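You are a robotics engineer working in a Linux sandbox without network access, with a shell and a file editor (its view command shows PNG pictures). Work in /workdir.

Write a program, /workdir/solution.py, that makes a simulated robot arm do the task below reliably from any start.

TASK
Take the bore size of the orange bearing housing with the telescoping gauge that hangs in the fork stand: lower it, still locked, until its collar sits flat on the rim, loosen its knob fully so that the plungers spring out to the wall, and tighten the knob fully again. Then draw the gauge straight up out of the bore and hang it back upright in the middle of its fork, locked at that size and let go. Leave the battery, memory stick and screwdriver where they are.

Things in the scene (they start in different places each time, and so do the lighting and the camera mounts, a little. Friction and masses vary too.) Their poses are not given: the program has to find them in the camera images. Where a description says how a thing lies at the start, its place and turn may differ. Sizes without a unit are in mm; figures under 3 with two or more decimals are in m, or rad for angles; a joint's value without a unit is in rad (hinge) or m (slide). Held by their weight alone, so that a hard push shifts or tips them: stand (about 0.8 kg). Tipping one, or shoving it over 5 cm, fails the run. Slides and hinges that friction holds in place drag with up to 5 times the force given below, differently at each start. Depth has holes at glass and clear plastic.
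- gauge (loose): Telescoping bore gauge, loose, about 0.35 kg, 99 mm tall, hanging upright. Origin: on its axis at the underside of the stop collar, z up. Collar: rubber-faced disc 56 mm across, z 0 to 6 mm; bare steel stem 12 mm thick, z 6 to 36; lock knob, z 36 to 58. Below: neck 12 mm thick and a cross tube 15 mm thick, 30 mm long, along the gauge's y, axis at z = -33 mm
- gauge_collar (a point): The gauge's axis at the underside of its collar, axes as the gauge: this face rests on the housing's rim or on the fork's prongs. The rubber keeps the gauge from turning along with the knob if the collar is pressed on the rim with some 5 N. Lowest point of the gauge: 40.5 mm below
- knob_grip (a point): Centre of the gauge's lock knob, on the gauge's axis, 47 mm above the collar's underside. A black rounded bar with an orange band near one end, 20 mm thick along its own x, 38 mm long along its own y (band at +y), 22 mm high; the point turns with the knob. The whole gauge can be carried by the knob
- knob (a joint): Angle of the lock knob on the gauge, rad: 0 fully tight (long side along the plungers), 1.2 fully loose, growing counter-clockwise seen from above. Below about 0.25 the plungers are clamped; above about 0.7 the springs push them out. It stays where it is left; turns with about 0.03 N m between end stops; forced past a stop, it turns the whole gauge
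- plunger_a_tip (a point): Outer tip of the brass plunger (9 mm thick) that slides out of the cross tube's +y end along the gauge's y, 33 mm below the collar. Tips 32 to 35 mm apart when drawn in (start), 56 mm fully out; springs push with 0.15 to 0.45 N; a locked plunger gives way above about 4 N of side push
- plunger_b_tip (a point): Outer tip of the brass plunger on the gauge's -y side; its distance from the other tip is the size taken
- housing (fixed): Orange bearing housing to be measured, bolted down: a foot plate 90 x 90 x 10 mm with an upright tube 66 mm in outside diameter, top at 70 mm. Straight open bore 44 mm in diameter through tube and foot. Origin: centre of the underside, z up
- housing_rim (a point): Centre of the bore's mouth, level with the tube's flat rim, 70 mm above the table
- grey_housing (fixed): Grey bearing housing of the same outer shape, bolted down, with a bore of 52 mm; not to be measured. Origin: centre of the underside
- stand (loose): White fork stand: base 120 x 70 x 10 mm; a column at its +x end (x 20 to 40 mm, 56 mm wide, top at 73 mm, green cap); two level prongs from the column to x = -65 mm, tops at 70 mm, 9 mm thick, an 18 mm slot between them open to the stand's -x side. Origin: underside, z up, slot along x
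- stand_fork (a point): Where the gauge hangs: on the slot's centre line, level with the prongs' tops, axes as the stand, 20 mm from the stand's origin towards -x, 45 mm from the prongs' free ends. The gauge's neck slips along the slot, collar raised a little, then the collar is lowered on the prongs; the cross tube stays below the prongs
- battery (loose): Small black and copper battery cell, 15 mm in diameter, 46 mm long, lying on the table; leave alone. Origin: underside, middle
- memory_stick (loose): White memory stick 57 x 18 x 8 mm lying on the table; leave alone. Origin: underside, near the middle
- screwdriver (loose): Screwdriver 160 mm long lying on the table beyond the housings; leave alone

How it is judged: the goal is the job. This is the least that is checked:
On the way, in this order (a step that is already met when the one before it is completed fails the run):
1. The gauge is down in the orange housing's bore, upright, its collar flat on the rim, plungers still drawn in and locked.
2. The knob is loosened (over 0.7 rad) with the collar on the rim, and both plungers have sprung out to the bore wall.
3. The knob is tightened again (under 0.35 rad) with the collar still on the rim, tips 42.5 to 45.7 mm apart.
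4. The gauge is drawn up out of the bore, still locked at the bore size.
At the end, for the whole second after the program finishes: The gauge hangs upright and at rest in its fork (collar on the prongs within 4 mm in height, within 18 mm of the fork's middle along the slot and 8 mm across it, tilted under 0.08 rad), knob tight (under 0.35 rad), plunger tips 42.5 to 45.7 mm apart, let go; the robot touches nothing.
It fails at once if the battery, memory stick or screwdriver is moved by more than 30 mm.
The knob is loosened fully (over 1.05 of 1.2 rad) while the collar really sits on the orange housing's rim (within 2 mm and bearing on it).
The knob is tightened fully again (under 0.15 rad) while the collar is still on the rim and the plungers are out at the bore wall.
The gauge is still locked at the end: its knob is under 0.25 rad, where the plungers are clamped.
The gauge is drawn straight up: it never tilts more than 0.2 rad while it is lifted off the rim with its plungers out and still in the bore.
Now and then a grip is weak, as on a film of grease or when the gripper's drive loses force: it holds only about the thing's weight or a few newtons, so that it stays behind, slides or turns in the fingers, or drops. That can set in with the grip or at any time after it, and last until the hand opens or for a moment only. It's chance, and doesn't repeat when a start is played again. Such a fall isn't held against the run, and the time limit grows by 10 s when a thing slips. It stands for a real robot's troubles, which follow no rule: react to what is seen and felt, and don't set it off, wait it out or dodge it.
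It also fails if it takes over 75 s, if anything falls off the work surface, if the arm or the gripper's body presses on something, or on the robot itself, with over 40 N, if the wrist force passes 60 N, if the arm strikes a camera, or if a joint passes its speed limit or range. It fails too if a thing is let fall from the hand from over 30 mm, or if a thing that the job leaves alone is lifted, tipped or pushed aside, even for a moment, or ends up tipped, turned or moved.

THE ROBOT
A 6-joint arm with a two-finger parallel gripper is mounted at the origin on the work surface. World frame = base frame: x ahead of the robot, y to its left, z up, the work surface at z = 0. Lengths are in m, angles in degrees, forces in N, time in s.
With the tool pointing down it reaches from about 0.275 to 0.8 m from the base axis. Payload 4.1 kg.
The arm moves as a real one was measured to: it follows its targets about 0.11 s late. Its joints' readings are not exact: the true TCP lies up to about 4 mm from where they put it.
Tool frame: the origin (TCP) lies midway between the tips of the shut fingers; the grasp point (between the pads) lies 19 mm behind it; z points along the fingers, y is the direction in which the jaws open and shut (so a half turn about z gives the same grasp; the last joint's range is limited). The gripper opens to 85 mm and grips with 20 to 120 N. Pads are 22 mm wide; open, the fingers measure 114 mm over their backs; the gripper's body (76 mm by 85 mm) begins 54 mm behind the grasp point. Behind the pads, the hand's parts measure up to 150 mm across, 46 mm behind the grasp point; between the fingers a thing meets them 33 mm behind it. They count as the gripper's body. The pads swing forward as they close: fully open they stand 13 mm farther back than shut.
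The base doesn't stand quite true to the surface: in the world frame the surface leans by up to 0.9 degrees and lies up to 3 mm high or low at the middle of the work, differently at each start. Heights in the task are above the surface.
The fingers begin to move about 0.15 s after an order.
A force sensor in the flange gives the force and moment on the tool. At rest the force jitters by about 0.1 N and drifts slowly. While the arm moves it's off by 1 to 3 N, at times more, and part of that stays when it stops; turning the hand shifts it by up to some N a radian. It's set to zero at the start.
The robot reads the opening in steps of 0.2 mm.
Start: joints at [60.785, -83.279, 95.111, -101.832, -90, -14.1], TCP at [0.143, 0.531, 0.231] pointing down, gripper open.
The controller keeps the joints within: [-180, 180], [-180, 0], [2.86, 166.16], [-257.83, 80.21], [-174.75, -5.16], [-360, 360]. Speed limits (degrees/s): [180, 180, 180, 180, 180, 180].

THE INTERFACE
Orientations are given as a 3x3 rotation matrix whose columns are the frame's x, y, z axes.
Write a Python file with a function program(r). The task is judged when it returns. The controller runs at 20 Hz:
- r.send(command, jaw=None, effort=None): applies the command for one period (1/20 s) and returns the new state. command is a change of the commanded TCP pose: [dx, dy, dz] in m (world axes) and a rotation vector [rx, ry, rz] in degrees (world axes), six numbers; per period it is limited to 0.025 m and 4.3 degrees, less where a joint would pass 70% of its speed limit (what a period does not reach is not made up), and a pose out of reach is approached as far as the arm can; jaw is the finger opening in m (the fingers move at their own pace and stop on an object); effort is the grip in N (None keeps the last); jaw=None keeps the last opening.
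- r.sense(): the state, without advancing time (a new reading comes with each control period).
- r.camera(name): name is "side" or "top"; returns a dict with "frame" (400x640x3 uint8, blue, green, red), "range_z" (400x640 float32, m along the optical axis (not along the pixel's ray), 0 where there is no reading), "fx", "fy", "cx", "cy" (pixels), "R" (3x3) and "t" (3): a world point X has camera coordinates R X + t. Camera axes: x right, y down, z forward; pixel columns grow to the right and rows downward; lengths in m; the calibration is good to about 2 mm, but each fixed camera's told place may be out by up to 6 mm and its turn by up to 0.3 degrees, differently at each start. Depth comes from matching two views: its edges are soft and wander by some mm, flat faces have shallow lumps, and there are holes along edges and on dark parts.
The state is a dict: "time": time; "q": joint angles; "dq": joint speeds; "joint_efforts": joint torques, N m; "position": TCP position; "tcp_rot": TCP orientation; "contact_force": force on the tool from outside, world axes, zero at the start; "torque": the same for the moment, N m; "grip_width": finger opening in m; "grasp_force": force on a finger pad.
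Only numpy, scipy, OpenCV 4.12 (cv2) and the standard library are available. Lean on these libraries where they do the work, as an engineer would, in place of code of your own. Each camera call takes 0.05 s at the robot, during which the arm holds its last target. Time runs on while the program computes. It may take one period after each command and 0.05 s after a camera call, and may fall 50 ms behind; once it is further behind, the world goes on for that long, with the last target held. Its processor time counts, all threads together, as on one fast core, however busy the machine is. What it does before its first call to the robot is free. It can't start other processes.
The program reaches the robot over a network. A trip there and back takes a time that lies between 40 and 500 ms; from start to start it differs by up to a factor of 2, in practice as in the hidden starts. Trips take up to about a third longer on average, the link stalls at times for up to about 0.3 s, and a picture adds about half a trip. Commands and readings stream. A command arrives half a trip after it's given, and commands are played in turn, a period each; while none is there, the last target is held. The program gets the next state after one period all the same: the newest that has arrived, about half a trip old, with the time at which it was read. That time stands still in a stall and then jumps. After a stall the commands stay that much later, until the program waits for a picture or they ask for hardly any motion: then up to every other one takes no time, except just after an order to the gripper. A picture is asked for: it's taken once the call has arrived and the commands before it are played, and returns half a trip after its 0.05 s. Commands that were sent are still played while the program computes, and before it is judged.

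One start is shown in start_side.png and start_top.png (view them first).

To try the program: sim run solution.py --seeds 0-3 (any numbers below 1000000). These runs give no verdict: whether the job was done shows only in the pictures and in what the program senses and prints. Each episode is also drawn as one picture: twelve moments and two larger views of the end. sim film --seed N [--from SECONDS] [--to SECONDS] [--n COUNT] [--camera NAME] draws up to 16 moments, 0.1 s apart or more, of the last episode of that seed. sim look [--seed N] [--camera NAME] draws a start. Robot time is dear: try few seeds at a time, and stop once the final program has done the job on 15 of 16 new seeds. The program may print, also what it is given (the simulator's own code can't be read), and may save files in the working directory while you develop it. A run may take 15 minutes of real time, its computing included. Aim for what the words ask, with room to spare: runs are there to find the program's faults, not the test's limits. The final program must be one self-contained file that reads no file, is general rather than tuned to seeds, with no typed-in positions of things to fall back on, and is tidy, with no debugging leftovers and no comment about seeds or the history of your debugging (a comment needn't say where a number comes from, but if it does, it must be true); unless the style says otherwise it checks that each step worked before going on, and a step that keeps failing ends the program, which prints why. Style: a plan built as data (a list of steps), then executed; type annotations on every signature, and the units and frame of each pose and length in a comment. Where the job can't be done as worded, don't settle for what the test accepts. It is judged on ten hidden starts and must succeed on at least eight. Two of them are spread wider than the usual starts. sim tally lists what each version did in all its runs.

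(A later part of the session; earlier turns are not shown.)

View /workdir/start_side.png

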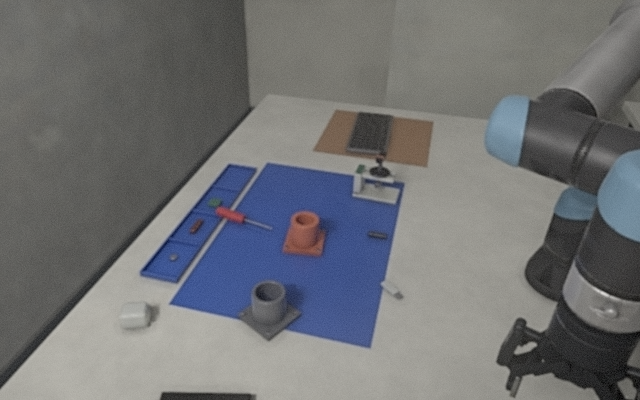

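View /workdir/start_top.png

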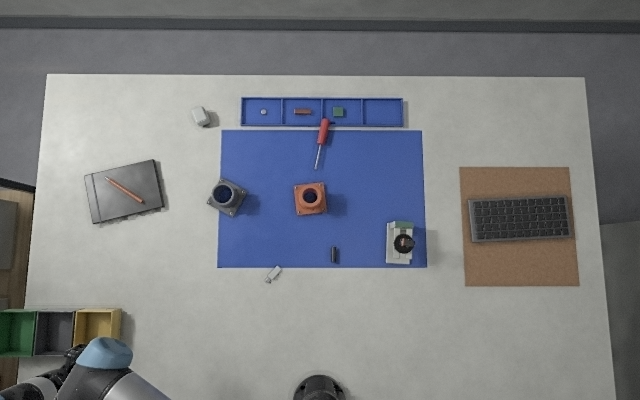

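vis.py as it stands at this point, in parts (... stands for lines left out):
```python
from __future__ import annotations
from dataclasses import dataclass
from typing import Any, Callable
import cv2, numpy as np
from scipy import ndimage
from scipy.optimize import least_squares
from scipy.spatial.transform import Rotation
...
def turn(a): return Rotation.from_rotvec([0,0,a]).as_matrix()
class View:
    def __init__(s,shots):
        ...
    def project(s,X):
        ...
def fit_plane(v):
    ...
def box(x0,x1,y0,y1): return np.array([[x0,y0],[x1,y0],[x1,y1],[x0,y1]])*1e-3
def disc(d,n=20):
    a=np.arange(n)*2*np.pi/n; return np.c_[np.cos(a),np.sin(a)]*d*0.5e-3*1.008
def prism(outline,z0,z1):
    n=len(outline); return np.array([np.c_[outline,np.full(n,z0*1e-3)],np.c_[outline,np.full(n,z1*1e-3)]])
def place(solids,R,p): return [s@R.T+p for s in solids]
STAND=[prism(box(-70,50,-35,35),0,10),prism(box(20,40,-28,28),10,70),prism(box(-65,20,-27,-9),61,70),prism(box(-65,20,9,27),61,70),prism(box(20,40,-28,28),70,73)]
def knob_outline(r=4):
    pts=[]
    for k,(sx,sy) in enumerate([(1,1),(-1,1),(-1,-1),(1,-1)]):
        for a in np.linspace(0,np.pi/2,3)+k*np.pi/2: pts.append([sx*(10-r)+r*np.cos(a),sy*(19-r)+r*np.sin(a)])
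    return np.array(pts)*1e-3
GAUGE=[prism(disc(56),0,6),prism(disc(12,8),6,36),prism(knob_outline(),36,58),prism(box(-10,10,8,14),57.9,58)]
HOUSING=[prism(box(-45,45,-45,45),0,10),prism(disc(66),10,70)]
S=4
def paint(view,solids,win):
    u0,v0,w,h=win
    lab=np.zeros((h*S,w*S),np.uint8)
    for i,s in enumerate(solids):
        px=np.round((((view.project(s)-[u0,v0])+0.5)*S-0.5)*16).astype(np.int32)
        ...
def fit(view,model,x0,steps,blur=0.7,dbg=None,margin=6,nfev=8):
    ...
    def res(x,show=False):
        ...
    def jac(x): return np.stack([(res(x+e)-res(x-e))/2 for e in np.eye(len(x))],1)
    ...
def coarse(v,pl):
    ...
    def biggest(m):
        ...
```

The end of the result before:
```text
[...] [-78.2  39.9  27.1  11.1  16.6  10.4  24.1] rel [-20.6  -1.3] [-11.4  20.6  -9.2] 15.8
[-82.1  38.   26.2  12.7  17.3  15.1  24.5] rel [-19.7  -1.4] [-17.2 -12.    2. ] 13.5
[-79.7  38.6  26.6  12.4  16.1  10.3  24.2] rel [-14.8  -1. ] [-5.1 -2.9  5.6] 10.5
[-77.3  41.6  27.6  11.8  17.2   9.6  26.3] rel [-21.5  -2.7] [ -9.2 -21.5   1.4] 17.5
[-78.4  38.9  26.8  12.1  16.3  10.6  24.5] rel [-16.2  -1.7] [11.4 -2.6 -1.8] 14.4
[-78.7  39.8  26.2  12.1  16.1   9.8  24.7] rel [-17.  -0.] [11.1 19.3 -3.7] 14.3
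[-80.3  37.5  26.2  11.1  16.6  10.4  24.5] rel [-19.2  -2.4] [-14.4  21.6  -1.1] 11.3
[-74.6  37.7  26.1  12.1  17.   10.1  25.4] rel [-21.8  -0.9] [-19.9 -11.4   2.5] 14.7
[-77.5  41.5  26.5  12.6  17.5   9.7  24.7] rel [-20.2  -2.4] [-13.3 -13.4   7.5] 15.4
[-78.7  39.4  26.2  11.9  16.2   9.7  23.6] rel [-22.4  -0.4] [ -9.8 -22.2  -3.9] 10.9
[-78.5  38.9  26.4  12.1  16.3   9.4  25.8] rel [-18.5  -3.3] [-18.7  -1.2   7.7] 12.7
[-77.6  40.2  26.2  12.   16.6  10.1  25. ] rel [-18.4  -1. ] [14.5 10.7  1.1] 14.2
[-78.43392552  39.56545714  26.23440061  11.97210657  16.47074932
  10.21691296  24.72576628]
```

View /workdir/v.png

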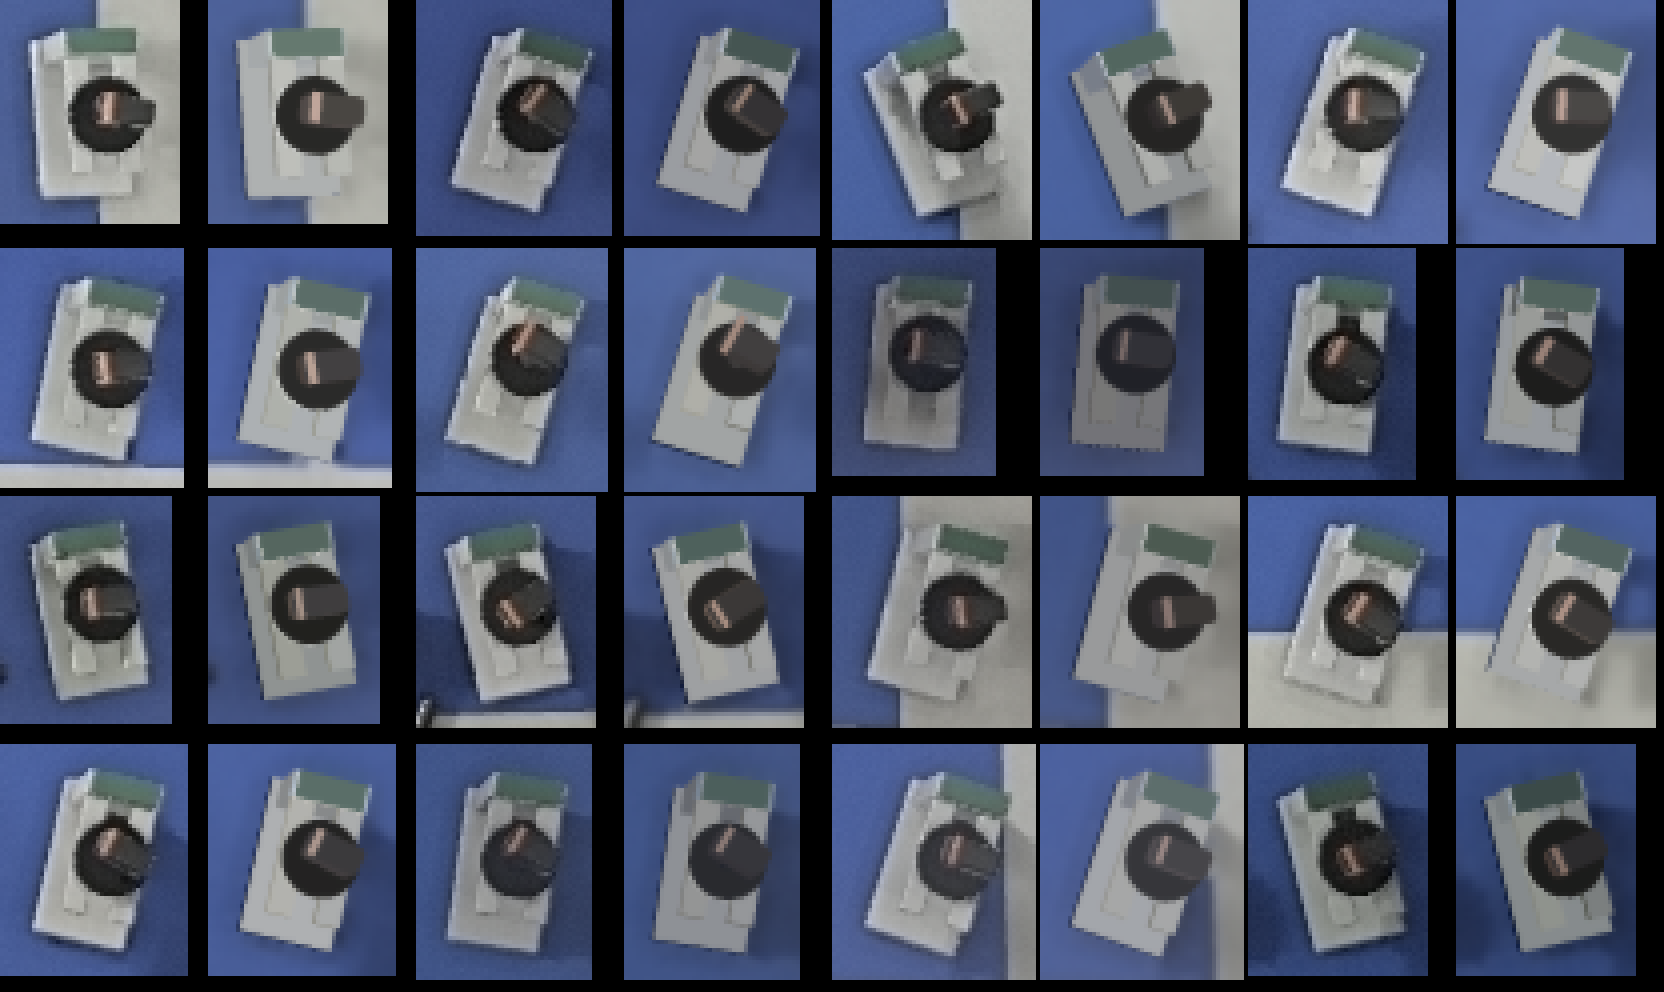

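```bash
cd /workdir; python3 - <<'E'
s=open('vis.py').read()
s=s.replace("box(-70,50,-35,35)","box(-80,40,-35,35)").replace("prism(box(20,40,-28,28),70,73)","prism(box(21,39,-25,25),72.9,73)").replace("prism(box(20,40,-28,28),10,70)","prism(box(20,40,-28,28),10,73)").replace("box(-10,10,8,14)","box(-10,10,12,16.5)").replace("blur=0.7","blur=0.5")
s=s.replace("HOUSING=[prism(box(-45,45,-45,45),0,10),prism(disc(66),10,70)]","HOUSING=[prism(box(-45,45,-45,45),0,10),prism(disc(66),10,70),prism(disc(44),69.9,70)]")
s+='''
def survey(v):
    pl=fit_plane(v)
    rim,kc,ky,cc,H=coarse(v,pl)
    on=lambda x,y,h,pl=pl: np.array([x,y,pl@[x,y,1]+h])
    sy=np.arctan2(*(cc-kc)[::-1]); ky=(ky-sy+np.pi/2)%np.pi-np.pi/2+sy
    m=lambda x: place(STAND,turn(x[2]),on(x[0],x[1],0))+place(GAUGE,turn(x[5]),on(x[3],x[4],0.07))
    x0=np.r_[cc-0.03*np.array([np.cos(sy),np.sin(sy)]),sy,kc,ky]
    st=np.array([1e-3,1e-3,0.02,1e-3,1e-3,0.06])
    x,_=fit(v,m,x0,st); x,e=fit(v,m,x,st)
    return dict(pl=pl,rim=on(*rim,0.07),stand=on(x[0],x[1],0),sy=x[2],gauge=on(x[3],x[4],0.07),ky=x[5])
'''
open('vis.py','w').write(s)
E
cat > mot.py <<'E'
import pickle,time
def down(yaw):
    c,s=np.cos(yaw),np.sin(yaw)
    return np.array([[-s,c,0],[c,s,0],[0,0,-1.]])
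class Arm:
    def __init__(s,r):
        s.r=r; s.s=r.sense(); s.p=s.s['position'].copy(); s.R=s.s['tcp_rot'].copy(); s.log=[]; s.tag=''; s.pics={}
    def step(s,p=None,R=None,jaw=None,effort=None):
        p=s.p if p is None else p; R=s.R if R is None else R
        s.s=s.r.send(np.r_[p-s.p,Rotation.from_matrix(R@s.R.T).as_rotvec(degrees=True)],jaw,effort); s.p=np.array(p); s.R=R
        s.log.append(dict(s.s,cmd=s.p,cmdR=R,tag=s.tag))
    def wait(s,t,**k):
        for _ in range(int(t*20)): s.step(**k)
    def move(s,p,R=None,v=0.3,w=60,stop=None):
        R=s.R if R is None else R; p0,R0=s.p,s.R; rv=Rotation.from_matrix(R@R0.T).as_rotvec()
        n=int(max(np.linalg.norm(p-p0)/v,np.degrees(np.linalg.norm(rv))/w,0.1)*20*(1 if stop else 1.5))+1
        for i in range(1,n+1):
            u=i/n; u=u if stop else u*u*(3-2*u)
            s.step(p0+(p-p0)*u,Rotation.from_rotvec(rv*u).as_matrix()@R0)
            if stop and stop(s.s): return True
        return False
    def force(s): return np.mean([l['contact_force'] for l in s.log[-4:]],0)
    def snap(s,name,cams=('top','side')):
        s.wait(0.4); s.pics[name]=dict({c:s.r.camera(c) for c in cams},s=s.s)
E
cat > e1_.py <<'E'
def program(r):
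    a=Arm(r); shots=[r.camera('top') for _ in range(2)]; a.snap('start'); sc=survey(View(shots)); print(sc)
    Z=np.array([0,0,1.])
    try:
        g=sc['gauge']; R=down(sc['ky']); h=sc['rim']
        a.step(jaw=0.0,effort=40)
        a.tag='go'; a.move(h+Z*0.06,down(0)); a.snap('closed_h')
        a.tag='rimtouch'; a.move(h+[0,0.027,0.02]); a.wait(0.5); f0=a.force()
        a.move(h+[0,0.027,-0.015],v=0.008,stop=lambda s:s['contact_force'][2]-f0[2]>4); a.wait(0.8); print('rim z',a.s['position']-h,a.force()-f0)
        a.move(a.p+Z*0.03)
        a.tag='go'; a.move(h+Z*0.1);a.move(g+Z*0.1,R); a.snap('closed_g')
        a.move(g+Z*0.1,down(sc['ky']+np.pi/2)); a.snap('closed_g90')
        a.step(jaw=0.06); a.move(g+Z*0.1,R); a.snap('open_g')
        a.tag='down'; a.move(g+Z*0.025,v=0.1); a.snap('around')
        a.tag='close'; a.wait(1.5,jaw=0.0,effort=60); a.snap('closed')
        a.tag='lift'; a.move(a.p+Z*0.007,v=0.02); a.snap('lifted')
        d=np.array([np.cos(sc['sy']),np.sin(sc['sy']),0])
        a.tag='out'; a.move(a.p-d*0.08,v=0.05); a.move(a.p+Z*0.06,v=0.1); a.snap('out')
        a.tag='carry'; a.move(h+Z*0.085); a.snap('over')
        a.move(h+Z*0.085,down(sc['ky']+np.pi/2)); a.snap('over90')
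    finally:
        pickle.dump(dict(sc=sc,log=a.log,pics=a.pics),open(f'data/e{time.time_ns()}.pkl','wb'))
E
cat vis.py mot.py e1_.py > e1.py; sim run e1.py --seeds 0-1; ls pics
```

```text
seed 0: ran (35.18 s, 0.05 s of it while the program computed)
  peaks (forces smoothed over 0.04 s; joint_speed as a share of its limit): {'wrist_N': 28.08, 'joint_speed': 0.32}
  printed:
    {'pl': array([-0.00016155,  0.0096935 ,  0.00379057]), 'rim': array([0.5801133 , 0.22914904, 0.07591811]), 'stand': array([ 0.53709895, -0.15669033,  0.00218492]), 'sy': np.float64(-0.348315993717268), 'gauge': array([ 0.52129862, -0.15229087,  0.07223012]), 'ky': np.float64(-0.062325151464610234)}
    rim z [0.00018983 0.02707884 0.00137174] [-12.22124954  -3.4523664   24.08076646]
seed 1: ran (33.77 s, 0.07 s of it while the program computed)
  peaks (forces smoothed over 0.04 s; joint_speed as a share of its limit): {'wrist_N': 27.31, 'joint_speed': 0.33}
  printed:
    {'pl': array([-0.01162418,  0.0042051 ,  0.00414315]), 'rim': array([ 0.56067411, -0.10246303,  0.0671949 ]), 'stand': array([ 0.62226555, -0.28416436, -0.00428512]), 'sy': np.float64(0.3134761886038099), 'gauge': array([ 0.60204744, -0.29196932,  0.06591708]), 'ky': np.float64(0.3728007624085944)}
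    rim z [0.00027831 0.02693672 0.00463801] [-12.33809813   4.08484937  24.84955767]
seed 0 drawn, picture: /workdir/pics/film_18_0.png
seed 1 drawn, picture: /workdir/pics/film_18_1.png
2 run
film_18_0.png
film_18_1.png
```

View /workdir/pics/film_18_0.png

```bash
cd /workdir; cat > v3.py <<'E'
from vis import *
import pickle,glob
rows=[]
for f in sorted(glob.glob('data/e*.pkl')):
    d=pickle.load(open(f,'rb'))
    for cam in('top','side'):
      row=[]
      for n in['closed_h','closed_g','closed_g90','open_g','closed','out','over','over90']:
        p=d['pics'][n]; v=View([p[cam]]); u,w=v.project(p['s']['position']).astype(int)
        im=cv2.resize(p[cam]['frame'][w-45:w+45,u-37:u+37],None,fx=3,fy=3,interpolation=cv2.INTER_CUBIC)
        q=(v.project(p['s']['position'])-[u-37,w-45]+.5)*3; cv2.circle(im,tuple(q.astype(int)),2,(0,255,0),-1); row.append(im)
      rows.append(np.hstack(row))
cv2.imwrite('v.png',np.vstack(rows))
d=pickle.load(open(f,'rb'))
np.set_printoptions(precision=2,suppress=True,linewidth=200)
last=None
for i,l in enumerate(d['log']):
    if l['tag'] in('close','lift') or (l['tag']=='rimtouch' and l['contact_force'][2]>1) or i%12==0: print(l['tag'],round(l['time'],2),l['cmd']*1e3,(l['position']-l['cmd'])*1e3,l['contact_force'],l['torque']*1e3,round(l['grip_width']*1e3,1),round(l['grasp_force'],1))
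E
python3 v3.py
```

View /workdir/v.png

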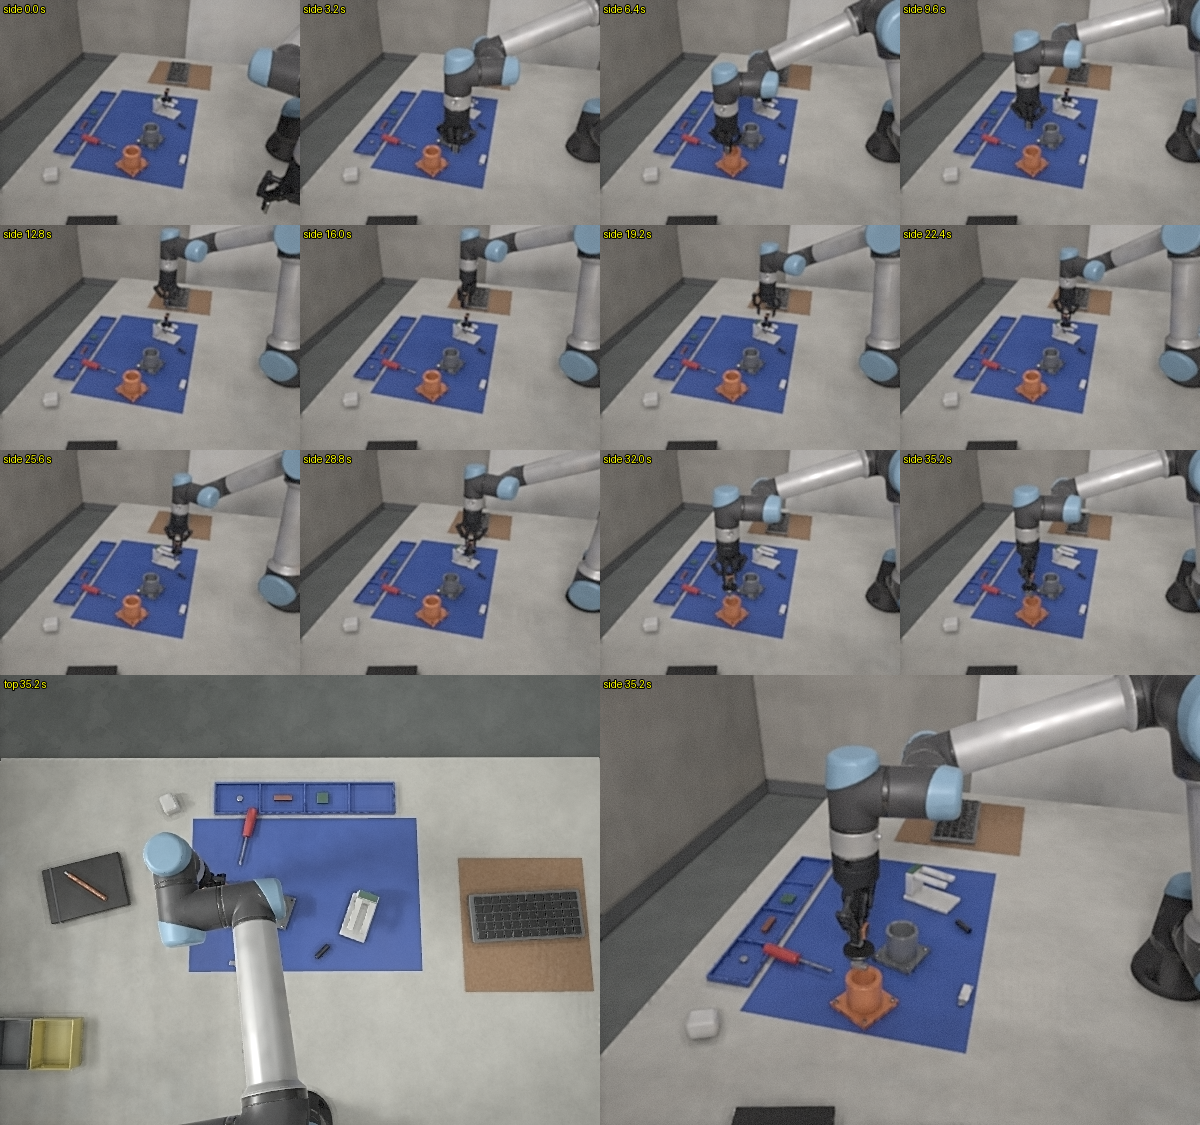

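```text
 0.37 [143.39 530.97 231.3 ] [ 0.   -0.    0.02] [ 0.33 -0.06 -0.03] [ 0.12 -6.4  -4.25] 85.3 0.0
go 1.42 [146.65 526.02 230.48] [-3.1   4.7   0.76] [ 0.03  0.33 -0.13] [18.83 24.53  9.66] 84.1 0.0
go 2.02 [189.96 460.28 219.68] [-18.81  28.7    4.75] [-0.52  1.41 -0.66] [ 9.55 25.47 17.16] 0.0 0.0
go 2.62 [268.8  340.6  200.01] [-28.31  43.56   7.23] [1.43 1.47 1.36] [  7.39 -16.08   1.81] 0.0 0.0
go 3.22 [364.22 195.75 176.21] [-31.74  49.04   8.06] [ 1.05  1.91 -0.64] [25.07  6.08  7.68] 0.0 0.0
go 3.82 [457.27  54.5  152.99] [-29.11  44.9    7.41] [ 1.82  1.57 -0.86] [-15.38 -18.08  13.11] 0.0 0.0
go 4.42 [529.01 -54.39 135.09] [-20.23  31.01   5.15] [0.94 0.2  0.09] [-45.12 -22.94 -11.84] 0.0 0.0
go 5.02 [ 560.46 -102.15  127.25] [-5.08  7.69  1.24] [1.27 1.12 1.1 ] [-27.21 -38.95 -22.62] 0.0 0.0
rimtouch 5.98 [560.67 -84.97 101.27] [  0.11 -17.21  25.59] [-0.46  0.63  1.35] [-85.95   6.32  14.46] 0.0 0.0
rimtouch 6.03 [560.67 -78.27  91.35] [  0.31 -22.33  33.07] [ 1.07 -1.    3.55] [-172.94   -8.79  -15.87] 0.0 0.0
rimtouch 6.08 [560.67 -75.46  87.19] [  0.44 -21.37  31.53] [ 1.86 -0.61  2.55] [-112.93    3.2   -21.75] 0.0 0.0
rimtouch 6.58 [560.67 -75.46  87.19] [ 0.   -0.01  0.01] [0.83 0.89 0.28] [ -1.29   2.6  -24.92] 0.0 0.0
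rimtouch 7.18 [560.67 -75.46  82.42] [0.03 0.01 1.61] [ 0.52  0.83 -0.01] [ 14.18 -17.22   9.74] 0.0 0.0
rimtouch 7.73 [560.67 -75.46  78.05] [-0.   -0.    1.58] [1.29 1.23 1.03] [  9.21  -4.9  -34.43] 0.0 0.0
rimtouch 7.78 [560.67 -75.46  77.65] [ 0.   -0.04  1.58] [1.26 0.65 1.06] [ 23.26 -15.14 -27.21] 0.0 0.0
rimtouch 7.98 [560.67 -75.46  76.06] [-0.01 -0.05  1.57] [1.62 0.38 1.16] [ 23.61 -12.59 -22.94] 0.0 0.0
rimtouch 8.03 [560.67 -75.46  75.66] [-0.    0.01  1.56] [1.47 0.69 1.  ] [ 11.95  -7.85 -17.19] 0.0 0.0
rimtouch 8.08 [560.67 -75.46  75.26] [-0.   -0.    1.58] [1.29 0.96 1.26] [ 26.62  -8.88 -33.21] 0.0 0.0
rimtouch 8.13 [560.67 -75.46  74.87] [-0.    0.01  1.58] [1.47 1.29 1.04] [ 23.13 -17.45   0.69] 0.0 0.0
rimtouch 8.18 [560.67 -75.46  74.47] [ 0.   -0.02  1.6 ] [1.82 1.12 1.03] [ 10.06  -7.89 -22.2 ] 0.0 0.0
rimtouch 8.38 [560.67 -75.46  72.88] [0.02 0.   1.6 ] [0.88 1.03 1.13] [ 23.9  -15.92  -6.15] 0.0 0.0
rimtouch 8.63 [560.67 -75.46  70.89] [-0.01 -0.01  1.56] [0.35 1.53 1.  ] [ 19.48 -22.08  -9.64] 0.0 0.0
rimtouch 8.68 [560.67 -75.46  70.49] [ 0.04 -0.03  1.64] [-1.73  2.1   7.2 ] [229.42 641.75 -25.81] -0.0 3.3
rimtouch 8.73 [560.67 -75.46  70.49] [ 0.14 -0.03  1.55] [-4.62  3.11 12.82] [ 465.45 1518.42  -30.08] -0.0 6.2
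rimtouch 8.78 [560.67 -75.46  70.49] [ 0.19 -0.07  1.45] [-7.66  4.36 18.39] [ 682.72 2264.76  -50.94] -0.0 8.9
rimtouch 8.83 [560.67 -75.46  70.49] [ 0.22 -0.06  1.36] [-10.32   4.95  23.56] [ 865.18 2950.28  -65.58] -0.0 11.2
rimtouch 8.88 [560.67 -75.46  70.49] [ 0.26 -0.07  1.35] [-11.26   5.14  24.91] [ 920.93 3175.49  -74.27] -0.0 11.9
rimtouch 8.93 [560.67 -75.46  70.49] [ 0.26 -0.09  1.31] [-11.55   5.08  24.98] [ 924.49 3269.69  -82.94] -0.0 12.0
rimtouch 8.98 [560.67 -75.46  70.49] [ 0.27 -0.1   1.32] [-11.65   5.43  25.02] [ 927.78 3272.3   -65.92] -0.0 12.0
rimtouch 9.03 [560.67 -75.46  70.49] [ 0.26 -0.08  1.34] [-11.22   4.93  25.02] [ 945.45 3284.06  -83.43] -0.0 12.0
rimtouch 9.08 [560.67 -75.46  70.49] [ 0.28 -0.08  1.35] [-11.59   5.23  24.98] [ 927.03 3285.29  -75.84] -0.0 12.0
rimtouch 9.13 [560.67 -75.46  70.49] [ 0.25 -0.09  1.31] [-11.6    5.28  24.86] [ 935.58 3282.39  -64.88] -0.0 12.0
rimtouch 9.18 [560.67 -75.46  70.49] [ 0.25 -0.06  1.31] [-11.31   5.07  25.04] [ 936.26 3303.24  -84.13] -0.0 12.0
rimtouch 9.23 [560.67 -75.46  70.49] [ 0.24 -0.04  1.31] [-11.56   5.4   25.1 ] [ 930.94 3285.54  -71.09] -0.0 12.0
rimtouch 9.28 [560.67 -75.46  70.49] [ 0.26 -0.06  1.3 ] [-11.39   5.41  24.94] [ 947.63 3283.    -78.85] -0.0 12.0
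rimtouch 9.33 [560.67 -75.46  70.49] [ 0.24 -0.08  1.32] [-11.45   5.23  25.1 ] [ 937.83 3296.4   -73.34] -0.0 12.0
rimtouch 9.38 [560.67 -75.46  70.49] [ 0.25 -0.08  1.28] [-11.8    5.08  25.03] [ 931.66 3292.56  -71.31] -0.0 12.0
rimtouch 9.43 [560.67 -75.46  70.49] [ 0.28 -0.11  1.33] [-11.32   5.28  24.94] [ 943.29 3290.67  -53.62] -0.0 12.0
rimtouch 9.48 [560.67 -75.46  70.49] [ 0.28 -0.06  1.34] [-11.51   5.38  25.21] [ 915.13 3302.76  -68.47] -0.0 12.0
rimtouch 9.53 [560.67 -75.46  75.18] [ 0.24 -0.12 -3.37] [-11.68   5.06  24.94] [ 929.74 3299.27  -69.65] -0.0 12.0
rimtouch 9.58 [560.67 -75.46  85.49] [  0.27  -0.08 -13.7 ] [-11.71   5.08  24.92] [ 943.1  3293.55  -64.84] -0.0 12.0
rimtouch 9.63 [560.67 -75.46  95.8 ] [  0.18  -0.07 -23.79] [-8.05  3.85 15.57] [ 622.   2360.06  -47.14] -0.0 7.5
go 10.18 [ 561.83 -107.77  167.16] [ -0.73   9.98 -11.8 ] [1.57 1.55 2.31] [-92.82 -17.26 -15.75] 0.0 0.0
go 10.78 [ 593.11 -251.04  166.19] [-11.29  53.31   0.51] [ 2.45  4.39 -0.67] [ -4.46  -5.61 -33.13] 0.0 0.0
go 11.38 [ 602.05 -291.97  165.92] [-0.08  0.14 -0.07] [2.46 2.91 0.19] [ -8.81  -4.65 -31.57] 0.0 0.0
go 12.35 [ 602.05 -291.97  165.92] [-0.01 -0.01  0.01] [ 2.03  2.5  -0.26] [ -1.13  -0.2  -29.09] 0.0 0.0
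go 12.95 [ 602.05 -291.97  165.92] [ 0.01 -0.02  0.01] [1.82 5.18 0.96] [ 15.23  -7.03 -70.62] 0.0 0.0
go 13.55 [ 602.05 -291.97  165.92] [ 0.01  0.   -0.  ] [ 0.71  7.78 -0.05] [  39.02  -11.14 -126.99] 0.0 0.0
go 14.15 [ 602.05 -291.97  165.92] [0.02 0.01 0.02] [-0.44  7.81  0.13] [  22.46   15.87 -126.48] 0.0 0.0
go 15.12 [ 602.05 -291.97  165.92] [ 0.02  0.01 -0.01] [-1.98  7.73  0.09] [  21.55    9.83 -125.18] 1.4 0.0
go 15.72 [ 602.05 -291.97  165.92] [ 0.01 -0.    0.03] [-0.16  7.78 -0.6 ] [  26.1     1.68 -115.49] 60.0 0.0
go 16.32 [ 602.05 -291.97  165.92] [ 0.01 -0.    0.04] [2.19 6.29 0.46] [ 12.17   2.84 -83.31] 60.0 0.0
go 16.92 [ 602.05 -291.97  165.92] [0.02 0.01 0.02] [2.02 3.19 0.21] [ -2.89  -3.38 -44.49] 60.0 0.0
go 17.52 [ 602.05 -291.97  165.92] [ 0.02 -0.01  0.03] [ 2.11  2.68 -0.38] [  5.71  -4.24 -21.86] 60.0 0.0
down 18.48 [ 602.05 -291.97  130.86] [ 0.06 -0.04 18.04] [1.5  2.63 0.97] [ 19.45  -3.88 -32.42] 60.0 0.0
down 19.08 [ 602.05 -291.97   90.92] [-0.04  0.04  6.25] [1.96 1.84 0.03] [  6.34 -18.31 -24.15] 60.0 0.0
close 19.89 [ 602.05 -291.97   90.92] [-0.   -0.02  0.02] [ 2.44  2.5  -0.16] [ -5.69  -5.07 -36.02] 60.0 0.0
close 19.94 [ 602.05 -291.97   90.92] [0.02 0.03 0.02] [2.45 2.32 0.02] [  1.88  -5.57 -33.6 ] 60.0 0.0
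close 19.99 [ 602.05 -291.97   90.92] [ 0.01 -0.    0.01] [2.47 2.16 0.1 ] [ 13.04  -8.68 -34.16] 60.0 0.0
close 20.04 [ 602.05 -291.97   90.92] [ 0.01  0.03 -0.01] [2.2  2.05 0.39] [ 16.2   -8.74 -67.2 ] 60.0 0.0
close 20.09 [ 602.05 -291.97   90.92] [ 0.01  0.03 -0.02] [ 2.7   2.34 -0.13] [ 11.68  -7.88 -36.94] 58.6 0.0
close 20.14 [ 602.05 -291.97   90.92] [ 0.   -0.01  0.03] [2.25 2.13 0.03] [ -8.04 -11.58 -53.92] 51.7 0.0
close 20.19 [ 602.05 -291.97   90.92] [ 0.03 -0.02  0.06] [ 2.27  2.25 -0.27] [ 13.68  -8.95 -35.18] 44.2 0.0
close 20.24 [ 602.05 -291.97   90.92] [ 0.    0.02 -0.01] [ 2.37  2.05 -0.15] [ -0.81 -14.38 -33.39] 36.8 0.0
close 20.29 [ 602.05 -291.97   90.92] [-0.01 -0.04  0.  ] [ 2.39  2.46 -0.09] [ 15.24  -5.08 -47.78] 29.2 0.0
close 20.34 [ 602.05 -291.97   90.92] [ 0.01 -0.01  0.01] [2.47 2.46 0.11] [  7.4   -8.99 -57.14] 21.8 0.0
close 20.39 [ 602.05 -291.97   90.92] [0.2  0.02 0.2 ] [4.01 3.31 1.8 ] [ 212.82 -344.38  -23.39] 19.3 60.3
close 20.44 [ 602.05 -291.97   90.92] [0.19 0.04 0.2 ] [3.88 3.22 1.39] [ 133.07 -313.18  -40.88] 19.3 60.2
close 20.49 [ 602.05 -291.97   90.92] [0.21 0.06 0.17] [3.85 3.23 1.45] [ 155.9  -327.46   -6.89] 19.3 60.2
close 20.54 [ 602.05 -291.97   90.92] [0.21 0.05 0.16] [3.73 3.2  1.34] [ 140.41 -329.04  -11.96] 19.3 60.3
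close 20.59 [ 602.05 -291.97   90.92] [0.17 0.03 0.2 ] [3.79 2.93 1.48] [ 132.61 -314.28  -18.56] 19.3 60.3
close 20.64 [ 602.05 -291.97   90.92] [0.19 0.06 0.19] [3.86 3.24 1.19] [ 141.63 -317.43  -33.52] 19.3 60.3
close 20.69 [ 602.05 -291.97   90.92] [0.19 0.08 0.19] [3.76 2.86 1.17] [ 133.12 -313.63  -14.22] 19.3 60.3
close 20.74 [ 602.05 -291.97   90.92] [0.2  0.04 0.23] [3.84 3.15 1.37] [ 139.37 -317.84  -30.69] 19.3 60.3
close 20.79 [ 602.05 -291.97   90.92] [0.21 0.04 0.23] [3.78 3.36 1.53] [ 150.54 -319.21  -17.01] 19.3 60.3
close 20.84 [ 602.05 -291.97   90.92] [0.19 0.01 0.2 ] [3.69 3.02 1.42] [ 134.78 -317.75  -18.65] 19.3 60.3
close 20.89 [ 602.05 -291.97   90.92] [ 0.18 -0.    0.18] [3.65 3.21 1.23] [ 141.46 -323.58  -29.86] 19.3 60.3
close 20.94 [ 602.05 -291.97   90.92] [0.18 0.09 0.17] [3.84 3.05 1.14] [ 142.48 -309.97  -15.27] 19.3 60.3
close 20.99 [ 602.05 -291.97   90.92] [0.2  0.02 0.2 ] [3.93 2.98 1.03] [ 135.76 -299.08  -17.77] 19.3 60.3
close 21.04 [ 602.05 -291.97   90.92] [0.19 0.02 0.18] [3.39 3.02 1.52] [ 150.25 -332.19   -8.9 ] 19.3 60.3
close 21.09 [ 602.05 -291.97   90.92] [0.17 0.02 0.19] [3.79 3.13 1.26] [ 151.57 -321.78  -12.15] 19.3 60.2
close 21.14 [ 602.05 -291.97   90.92] [0.17 0.03 0.19] [3.74 2.83 1.37] [ 149.99 -328.2    -8.06] 19.3 60.3
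close 21.19 [ 602.05 -291.97   90.92] [0.19 0.06 0.18] [3.83 3.2  1.57] [ 141.13 -316.75  -17.47] 19.3 60.3
close 21.24 [ 602.05 -291.97   90.92] [0.21 0.04 0.18] [4.12 2.94 1.57] [ 145.   -310.17  -15.04] 19.3 60.3
close 21.29 [ 602.05 -291.97   90.92] [0.19 0.03 0.17] [3.96 3.02 1.58] [ 139.43 -304.     -4.39] 19.3 60.3
close 21.34 [ 602.05 -291.97   90.92] [0.23 0.02 0.24] [3.53 3.09 1.08] [ 149.99 -315.53  -32.34] 19.3 60.3
close 21.39 [ 602.05 -291.97   90.92] [0.22 0.05 0.24] [3.7  2.96 1.37] [ 153.04 -317.12  -28.43] 19.3 60.3
close 21.44 [ 602.05 -291.97   90.92] [0.2  0.05 0.21] [3.51 3.07 1.32] [ 141.47 -316.64  -12.72] 19.3 60.3
close 21.49 [ 602.05 -291.97   90.92] [0.21 0.05 0.19] [3.67 3.07 1.29] [ 134.23 -321.62   -5.15] 19.3 60.3
close 21.54 [ 602.05 -291.97   90.92] [0.22 0.02 0.23] [3.86 2.97 1.36] [ 131.97 -314.8   -18.35] 19.3 60.3
close 21.59 [ 602.05 -291.97   90.92] [0.2  0.02 0.18] [3.98 3.08 1.49] [ 140.89 -308.57  -21.04] 19.3 60.3
close 21.64 [ 602.05 -291.97   90.92] [0.19 0.03 0.23] [3.97 3.26 1.61] [ 145.74 -322.59  -18.37] 19.3 60.3
close 21.69 [ 602.05 -291.97   90.92] [0.2  0.01 0.2 ] [3.67 3.39 1.49] [ 129.49 -315.34   -7.79] 19.3 60.3
close 21.74 [ 602.05 -291.97   90.92] [0.2  0.05 0.19] [3.4  2.98 1.23] [ 149.76 -323.52  -26.18] 19.3 60.3
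lift 22.16 [ 602.05 -291.97   91.08] [0.2  0.04 0.03] [3.85 3.02 1.38] [ 149.36 -313.51  -29.55] 19.3 60.3
lift 22.21 [ 602.05 -291.97   91.53] [ 0.22  0.07 -0.41] [3.9  3.02 1.32] [ 142.17 -314.04  -30.54] 19.3 60.3
lift 22.26 [ 602.05 -291.97   92.2 ] [ 0.2   0.04 -1.09] [4.   3.23 1.09] [ 140.67 -337.25  -27.31] 19.3 60.2
lift 22.31 [ 602.05 -291.97   93.02] [ 0.18  0.05 -1.85] [ 3.96  2.52 -0.27] [  51.53 -391.76   -3.78] 19.3 60.2
lift 22.36 [ 602.05 -291.97   93.94] [ 0.05  0.09 -2.71] [ 2.78  2.22 -2.64] [ -17.16 -116.76  -45.74] 19.3 59.8
lift 22.41 [ 602.05 -291.97   94.89] [-0.14  0.12 -3.46] [ 1.82  2.64 -4.1 ] [ 78.92  71.05 -43.98] 19.3 59.7
lift 22.46 [ 602.05 -291.97   95.81] [-0.21  0.19 -3.88] [ 2.13  1.95 -4.07] [ 28.93  52.8  -38.67] 19.3 59.7
lift 22.51 [ 602.05 -291.97   96.64] [-0.23  0.16 -3.95] [ 1.66  2.22 -3.42] [ 50.66  31.07 -28.86] 19.3 59.7
lift 22.56 [ 602.05 -291.97   97.31] [-0.23  0.15 -3.75] [ 2.03  2.28 -3.26] [ 30.48  17.55 -61.16] 19.3 59.7
lift 22.61 [ 602.05 -291.97   97.75] [-0.21  0.18 -3.27] [ 1.47  3.1  -3.54] [ 41.9   28.52 -14.82] 19.3 59.7
lift 22.66 [ 602.05 -291.97   97.92] [-0.22  0.13 -2.56] [ 1.64  2.65 -3.58] [ 47.91  28.48 -20.73] 19.3 59.7
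lift 22.71 [ 602.05 -291.97   97.92] [-0.17  0.12 -1.77] [ 1.93  2.87 -4.36] [ 30.59  16.06 -24.11] 19.3 59.7
lift 22.76 [ 602.05 -291.97   97.92] [-0.18  0.17 -1.17] [ 2.21  2.26 -3.73] [ 34.92   6.46 -31.33] 19.3 59.7
lift 22.81 [ 602.05 -291.97   97.92] [-0.17  0.16 -0.77] [ 2.34  2.79 -3.8 ] [ 46.06  14.02 -34.49] 19.3 59.7
lift 22.86 [ 602.05 -291.97   97.92] [-0.18  0.15 -0.57] [ 2.33  2.84 -3.47] [ 44.11  32.45 -40.21] 19.3 59.7
lift 22.91 [ 602.05 -291.97   97.92] [-0.18  0.11 -0.48] [ 2.33  2.82 -3.8 ] [ 43.48  34.4  -47.67] 19.3 59.7
lift 22.96 [ 602.05 -291.97   97.92] [-0.2   0.14 -0.47] [ 2.02  3.01 -3.67] [ 35.27  28.83 -44.4 ] 19.3 59.7
lift 23.01 [ 602.05 -291.97   97.92] [-0.2   0.14 -0.46] [ 2.31  2.89 -3.69] [ 30.1    9.32 -37.43] 19.3 59.7
lift 23.06 [ 602.05 -291.97   97.92] [-0.19  0.15 -0.44] [ 2.03  3.01 -3.78] [ 40.74  23.78 -36.42] 19.3 59.7
out 23.77 [ 597.66 -293.39   97.92] [ 3.15  1.23 -0.48] [ 2.37  2.73 -3.75] [ 40.34 -18.24 -28.43] 19.3 59.7
out 24.38 [ 575.72 -300.51   97.92] [ 8.35  2.91 -0.43] [ 2.23  3.26 -3.89] [ 37.61  21.62 -25.34] 19.3 59.7
out 24.98 [ 547.82 -309.55   97.92] [ 8.8   3.08 -0.4 ] [ 2.18  1.98 -4.86] [ 43.56  17.04 -25.91] 19.3 59.7
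out 25.57 [ 528.25 -315.89   97.92] [ 4.54  1.7  -0.42] [ 2.05  2.91 -3.58] [ 49.86  30.13 -48.69] 19.3 59.7
out 26.18 [ 525.95 -316.64  116.35] [ -0.25   0.21 -14.26] [ 2.08  3.17 -5.4 ] [ 23.15   7.66 -45.84] 19.3 59.7
out 26.77 [ 525.95 -316.64  157.92] [-0.05  0.08 -7.47] [ 1.53  2.14 -3.25] [ 34.89  25.77 -23.73] 19.3 59.7
carry 27.74 [ 528.97 -297.97  157.42] [ -3.02 -17.56   0.08] [ 0.91  1.21 -3.9 ] [-146.98   58.52  -29.15] 19.3 59.7
carry 28.34 [ 554.33 -141.56  153.24] [ -8.46 -52.87   1.09] [ 3.12  1.93 -3.55] [ 75.41  27.2  -32.19] 19.3 59.7
carry 28.94 [ 560.67 -102.46  152.19] [-0.23 -0.02 -0.38] [ 1.98  2.7  -4.33] [ 42.88  18.46 -41.99] 19.3 59.7
carry 29.91 [ 560.67 -102.46  152.19] [-0.21  0.09 -0.35] [ 2.07  2.16 -4.21] [ 29.97  12.88 -28.95] 19.3 59.7
carry 30.51 [ 560.67 -102.46  152.19] [-0.2   0.11 -0.35] [ 2.13  3.92 -4.  ] [ 22.82  22.32 -61.31] 19.3 59.7
carry 31.11 [ 560.67 -102.46  152.19] [-0.2   0.08 -0.33] [ 0.56  6.8  -4.12] [ 36.09  56.21 -93.48] 19.3 59.7
carry 31.71 [ 560.67 -102.46  152.19] [-0.2   0.09 -0.37] [-1.42  7.24 -4.5 ] [  12.19   60.09 -125.01] 19.3 59.7
```

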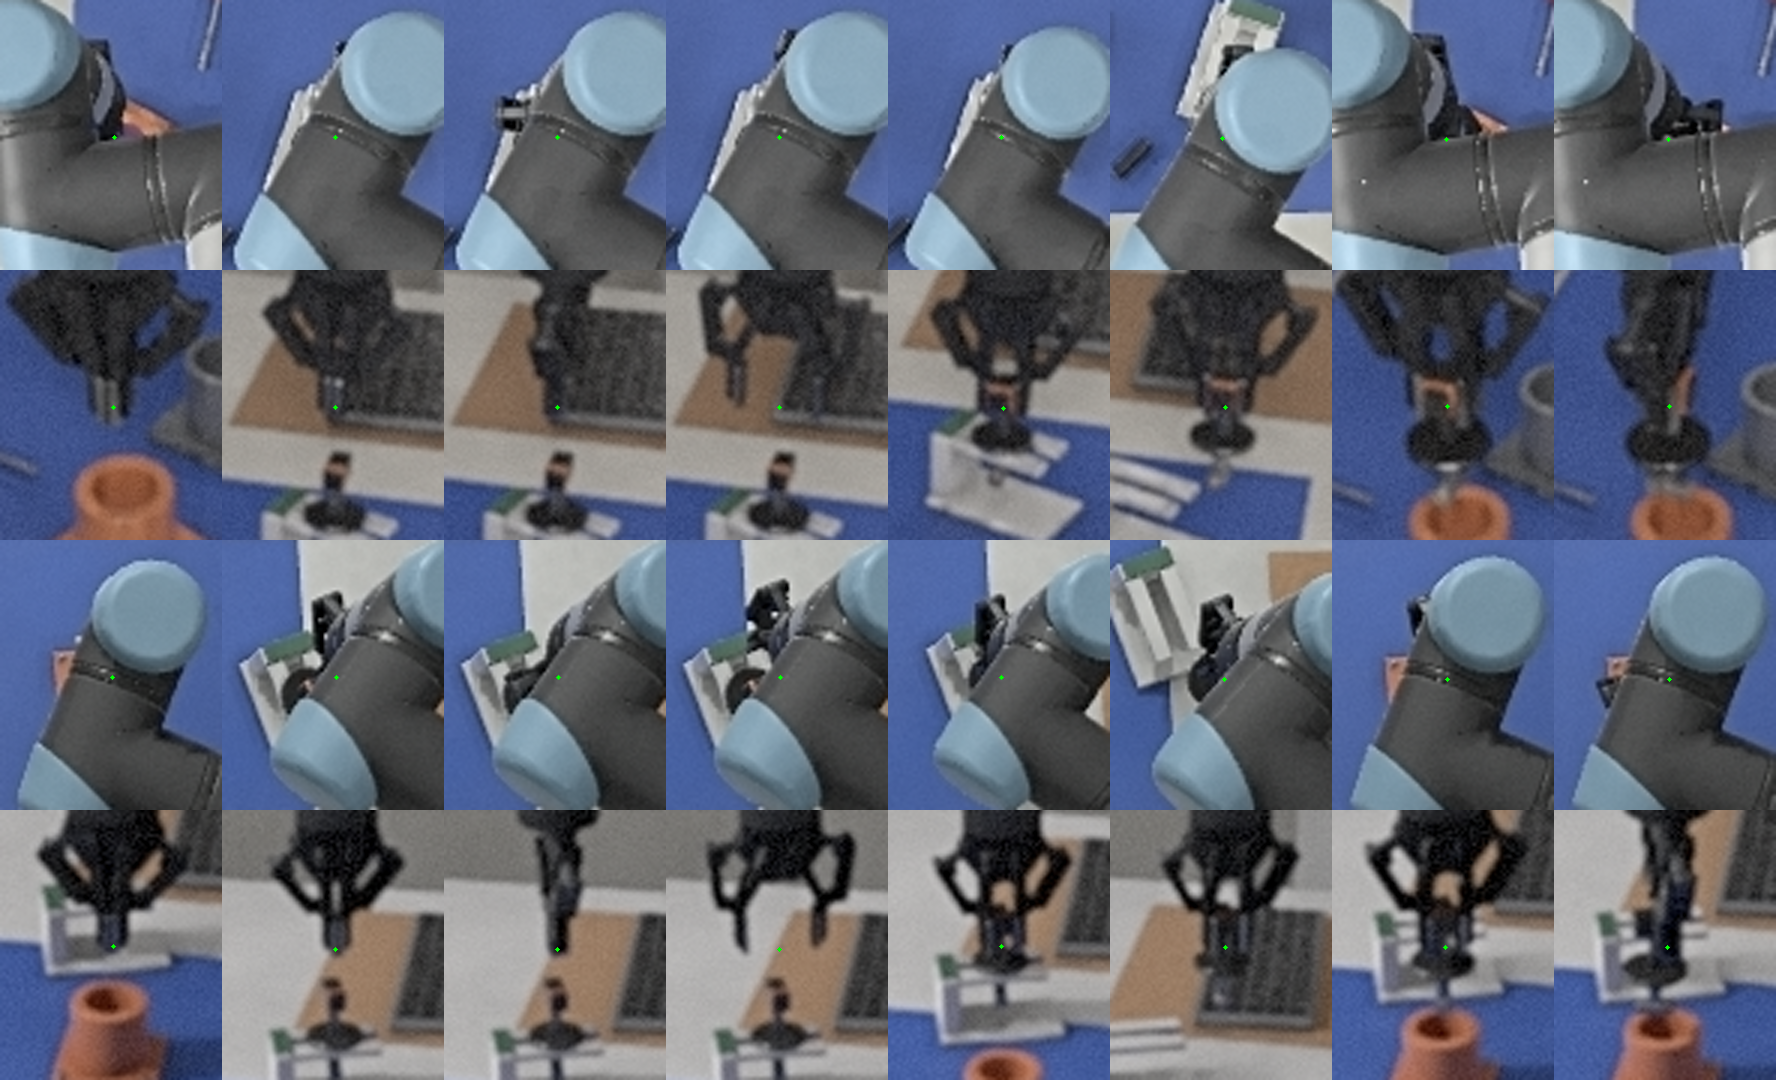

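```bash
cd /workdir; cat > v4.py <<'E'
from vis import *
import pickle,glob
rows=[]
for f in sorted(glob.glob('data/e*.pkl')):
    d=pickle.load(open(f,'rb')); row=[]
    for n in['lifted','out','over','over90']:
        p=d['pics'][n]; v=View([p['side']]); P=(v.cloud-p['s']['position']).reshape(-1,3); c=v.image.reshape(-1,3)
        m=(np.linalg.norm(P[:,:2],axis=1)<0.06)&(abs(P[:,2]+0.02)<0.08)
        for ax in(0,1):
            im=np.full((400,220,3),200,np.uint8)
            for q,k in zip(P[m],c[m]): cv2.circle(im,(int(110+q[ax]*2500),int(150-q[2]*2500)),2,k.tolist(),-1)
            cv2.line(im,(40,150+47),(180,150+47),(0,255,0)); row.append(im)
    rows.append(np.hstack(row))
cv2.imwrite('v.png',np.vstack(rows))
for f in sorted(glob.glob('data/g*.pkl')):
    d=pickle.load(open(f,'rb')); o=[]
    for cam in('top','side'):
        v=View(d[cam]); pl=fit_plane(v); P=v.cloud; H=P[...,2]-(P[...,0]*pl[0]+P[...,1]*pl[1]+pl[2])
        area=(P[...,0]>0.25)&(P[...,0]<0.85)&(abs(P[...,1])<0.45); b,g,r=np.moveaxis(v.image,-1,0)
        m=area&(H>0.063)&(H<0.085)&(r>1.25*g)&(r>1.4*b); q=P[m][:,:2]
        c=least_squares(lambda c:np.linalg.norm(q-c,axis=1)-0.0275,np.median(q,0),loss='soft_l1',f_scale=.003).x
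        o.append(np.r_[c,pl@[*c,1]+.07,m.sum()/1e3,np.median(H[m])])
    print(np.round(o[0]*1e3,1),np.round((o[1]-o[0])*1e3,1))
E
python3 v4.py
```

View /workdir/v.png

```text
[614.3 179.8  72.1 120.   66.3] [ -2.2   9.3   2.6 147.    0.2]
[553.6 349.1  74.2 135.   67.2] [  0.9   7.5  -4.9 271.    0.3]
[ 561.3 -102.9   67.2  109.    65.8] [  4.  -10.7   0.9  34.    0. ]
[579.9 228.7  75.8 136.   66.9] [ -7.6   3.7  -5.4 194.    0.5]
[678.7 -61.   70.8 106.   66.5] [ 3.4  4.2  2.8 46.  -1. ]
[601.8 -39.1  67.4 101.   66. ] [ 5.4 -1.4 -0.7 83.   0.8]
[604.1 171.2  74.6 127.   67.5] [  1.5  10.1   2.3 147.   -1. ]
[479.7 325.7  66.7 151.   67.6] [-2.80e+00  4.10e+00  9.00e+00  2.73e+02  2.00e-01]
[430.5 328.9  72.3 150.   67.3] [ -5.7   2.3   0.4 294.    0.9]
[458.7 240.3  69.3 124.   66.4] [ -7.    5.6  -8.6 219.    0.8]
[534.4  91.7  70.4 122.   66.5] [-2.7 10.2 -0.8 55.   0.5]
[609.6  32.6  74.9 107.   66.6] [12.5  4.7 -4.  78.  -0.3]
[535.2 121.   65.8 113.   67.3] [ -0.2   5.6   8.9 123.   -0.4]
[674.3  55.6  77.2  97.   65.6] [ -6.8   0.4  -6.7 111.    1.6]
[525.7  53.1  76.2 102.   66.6] [-4.90e+00  5.90e+00 -7.10e+00  1.03e+02 -1.00e-01]
[487.7 -43.9  73.5 101.   66.1] [ 4.6  0.5  0.2 96.   0.3]
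```

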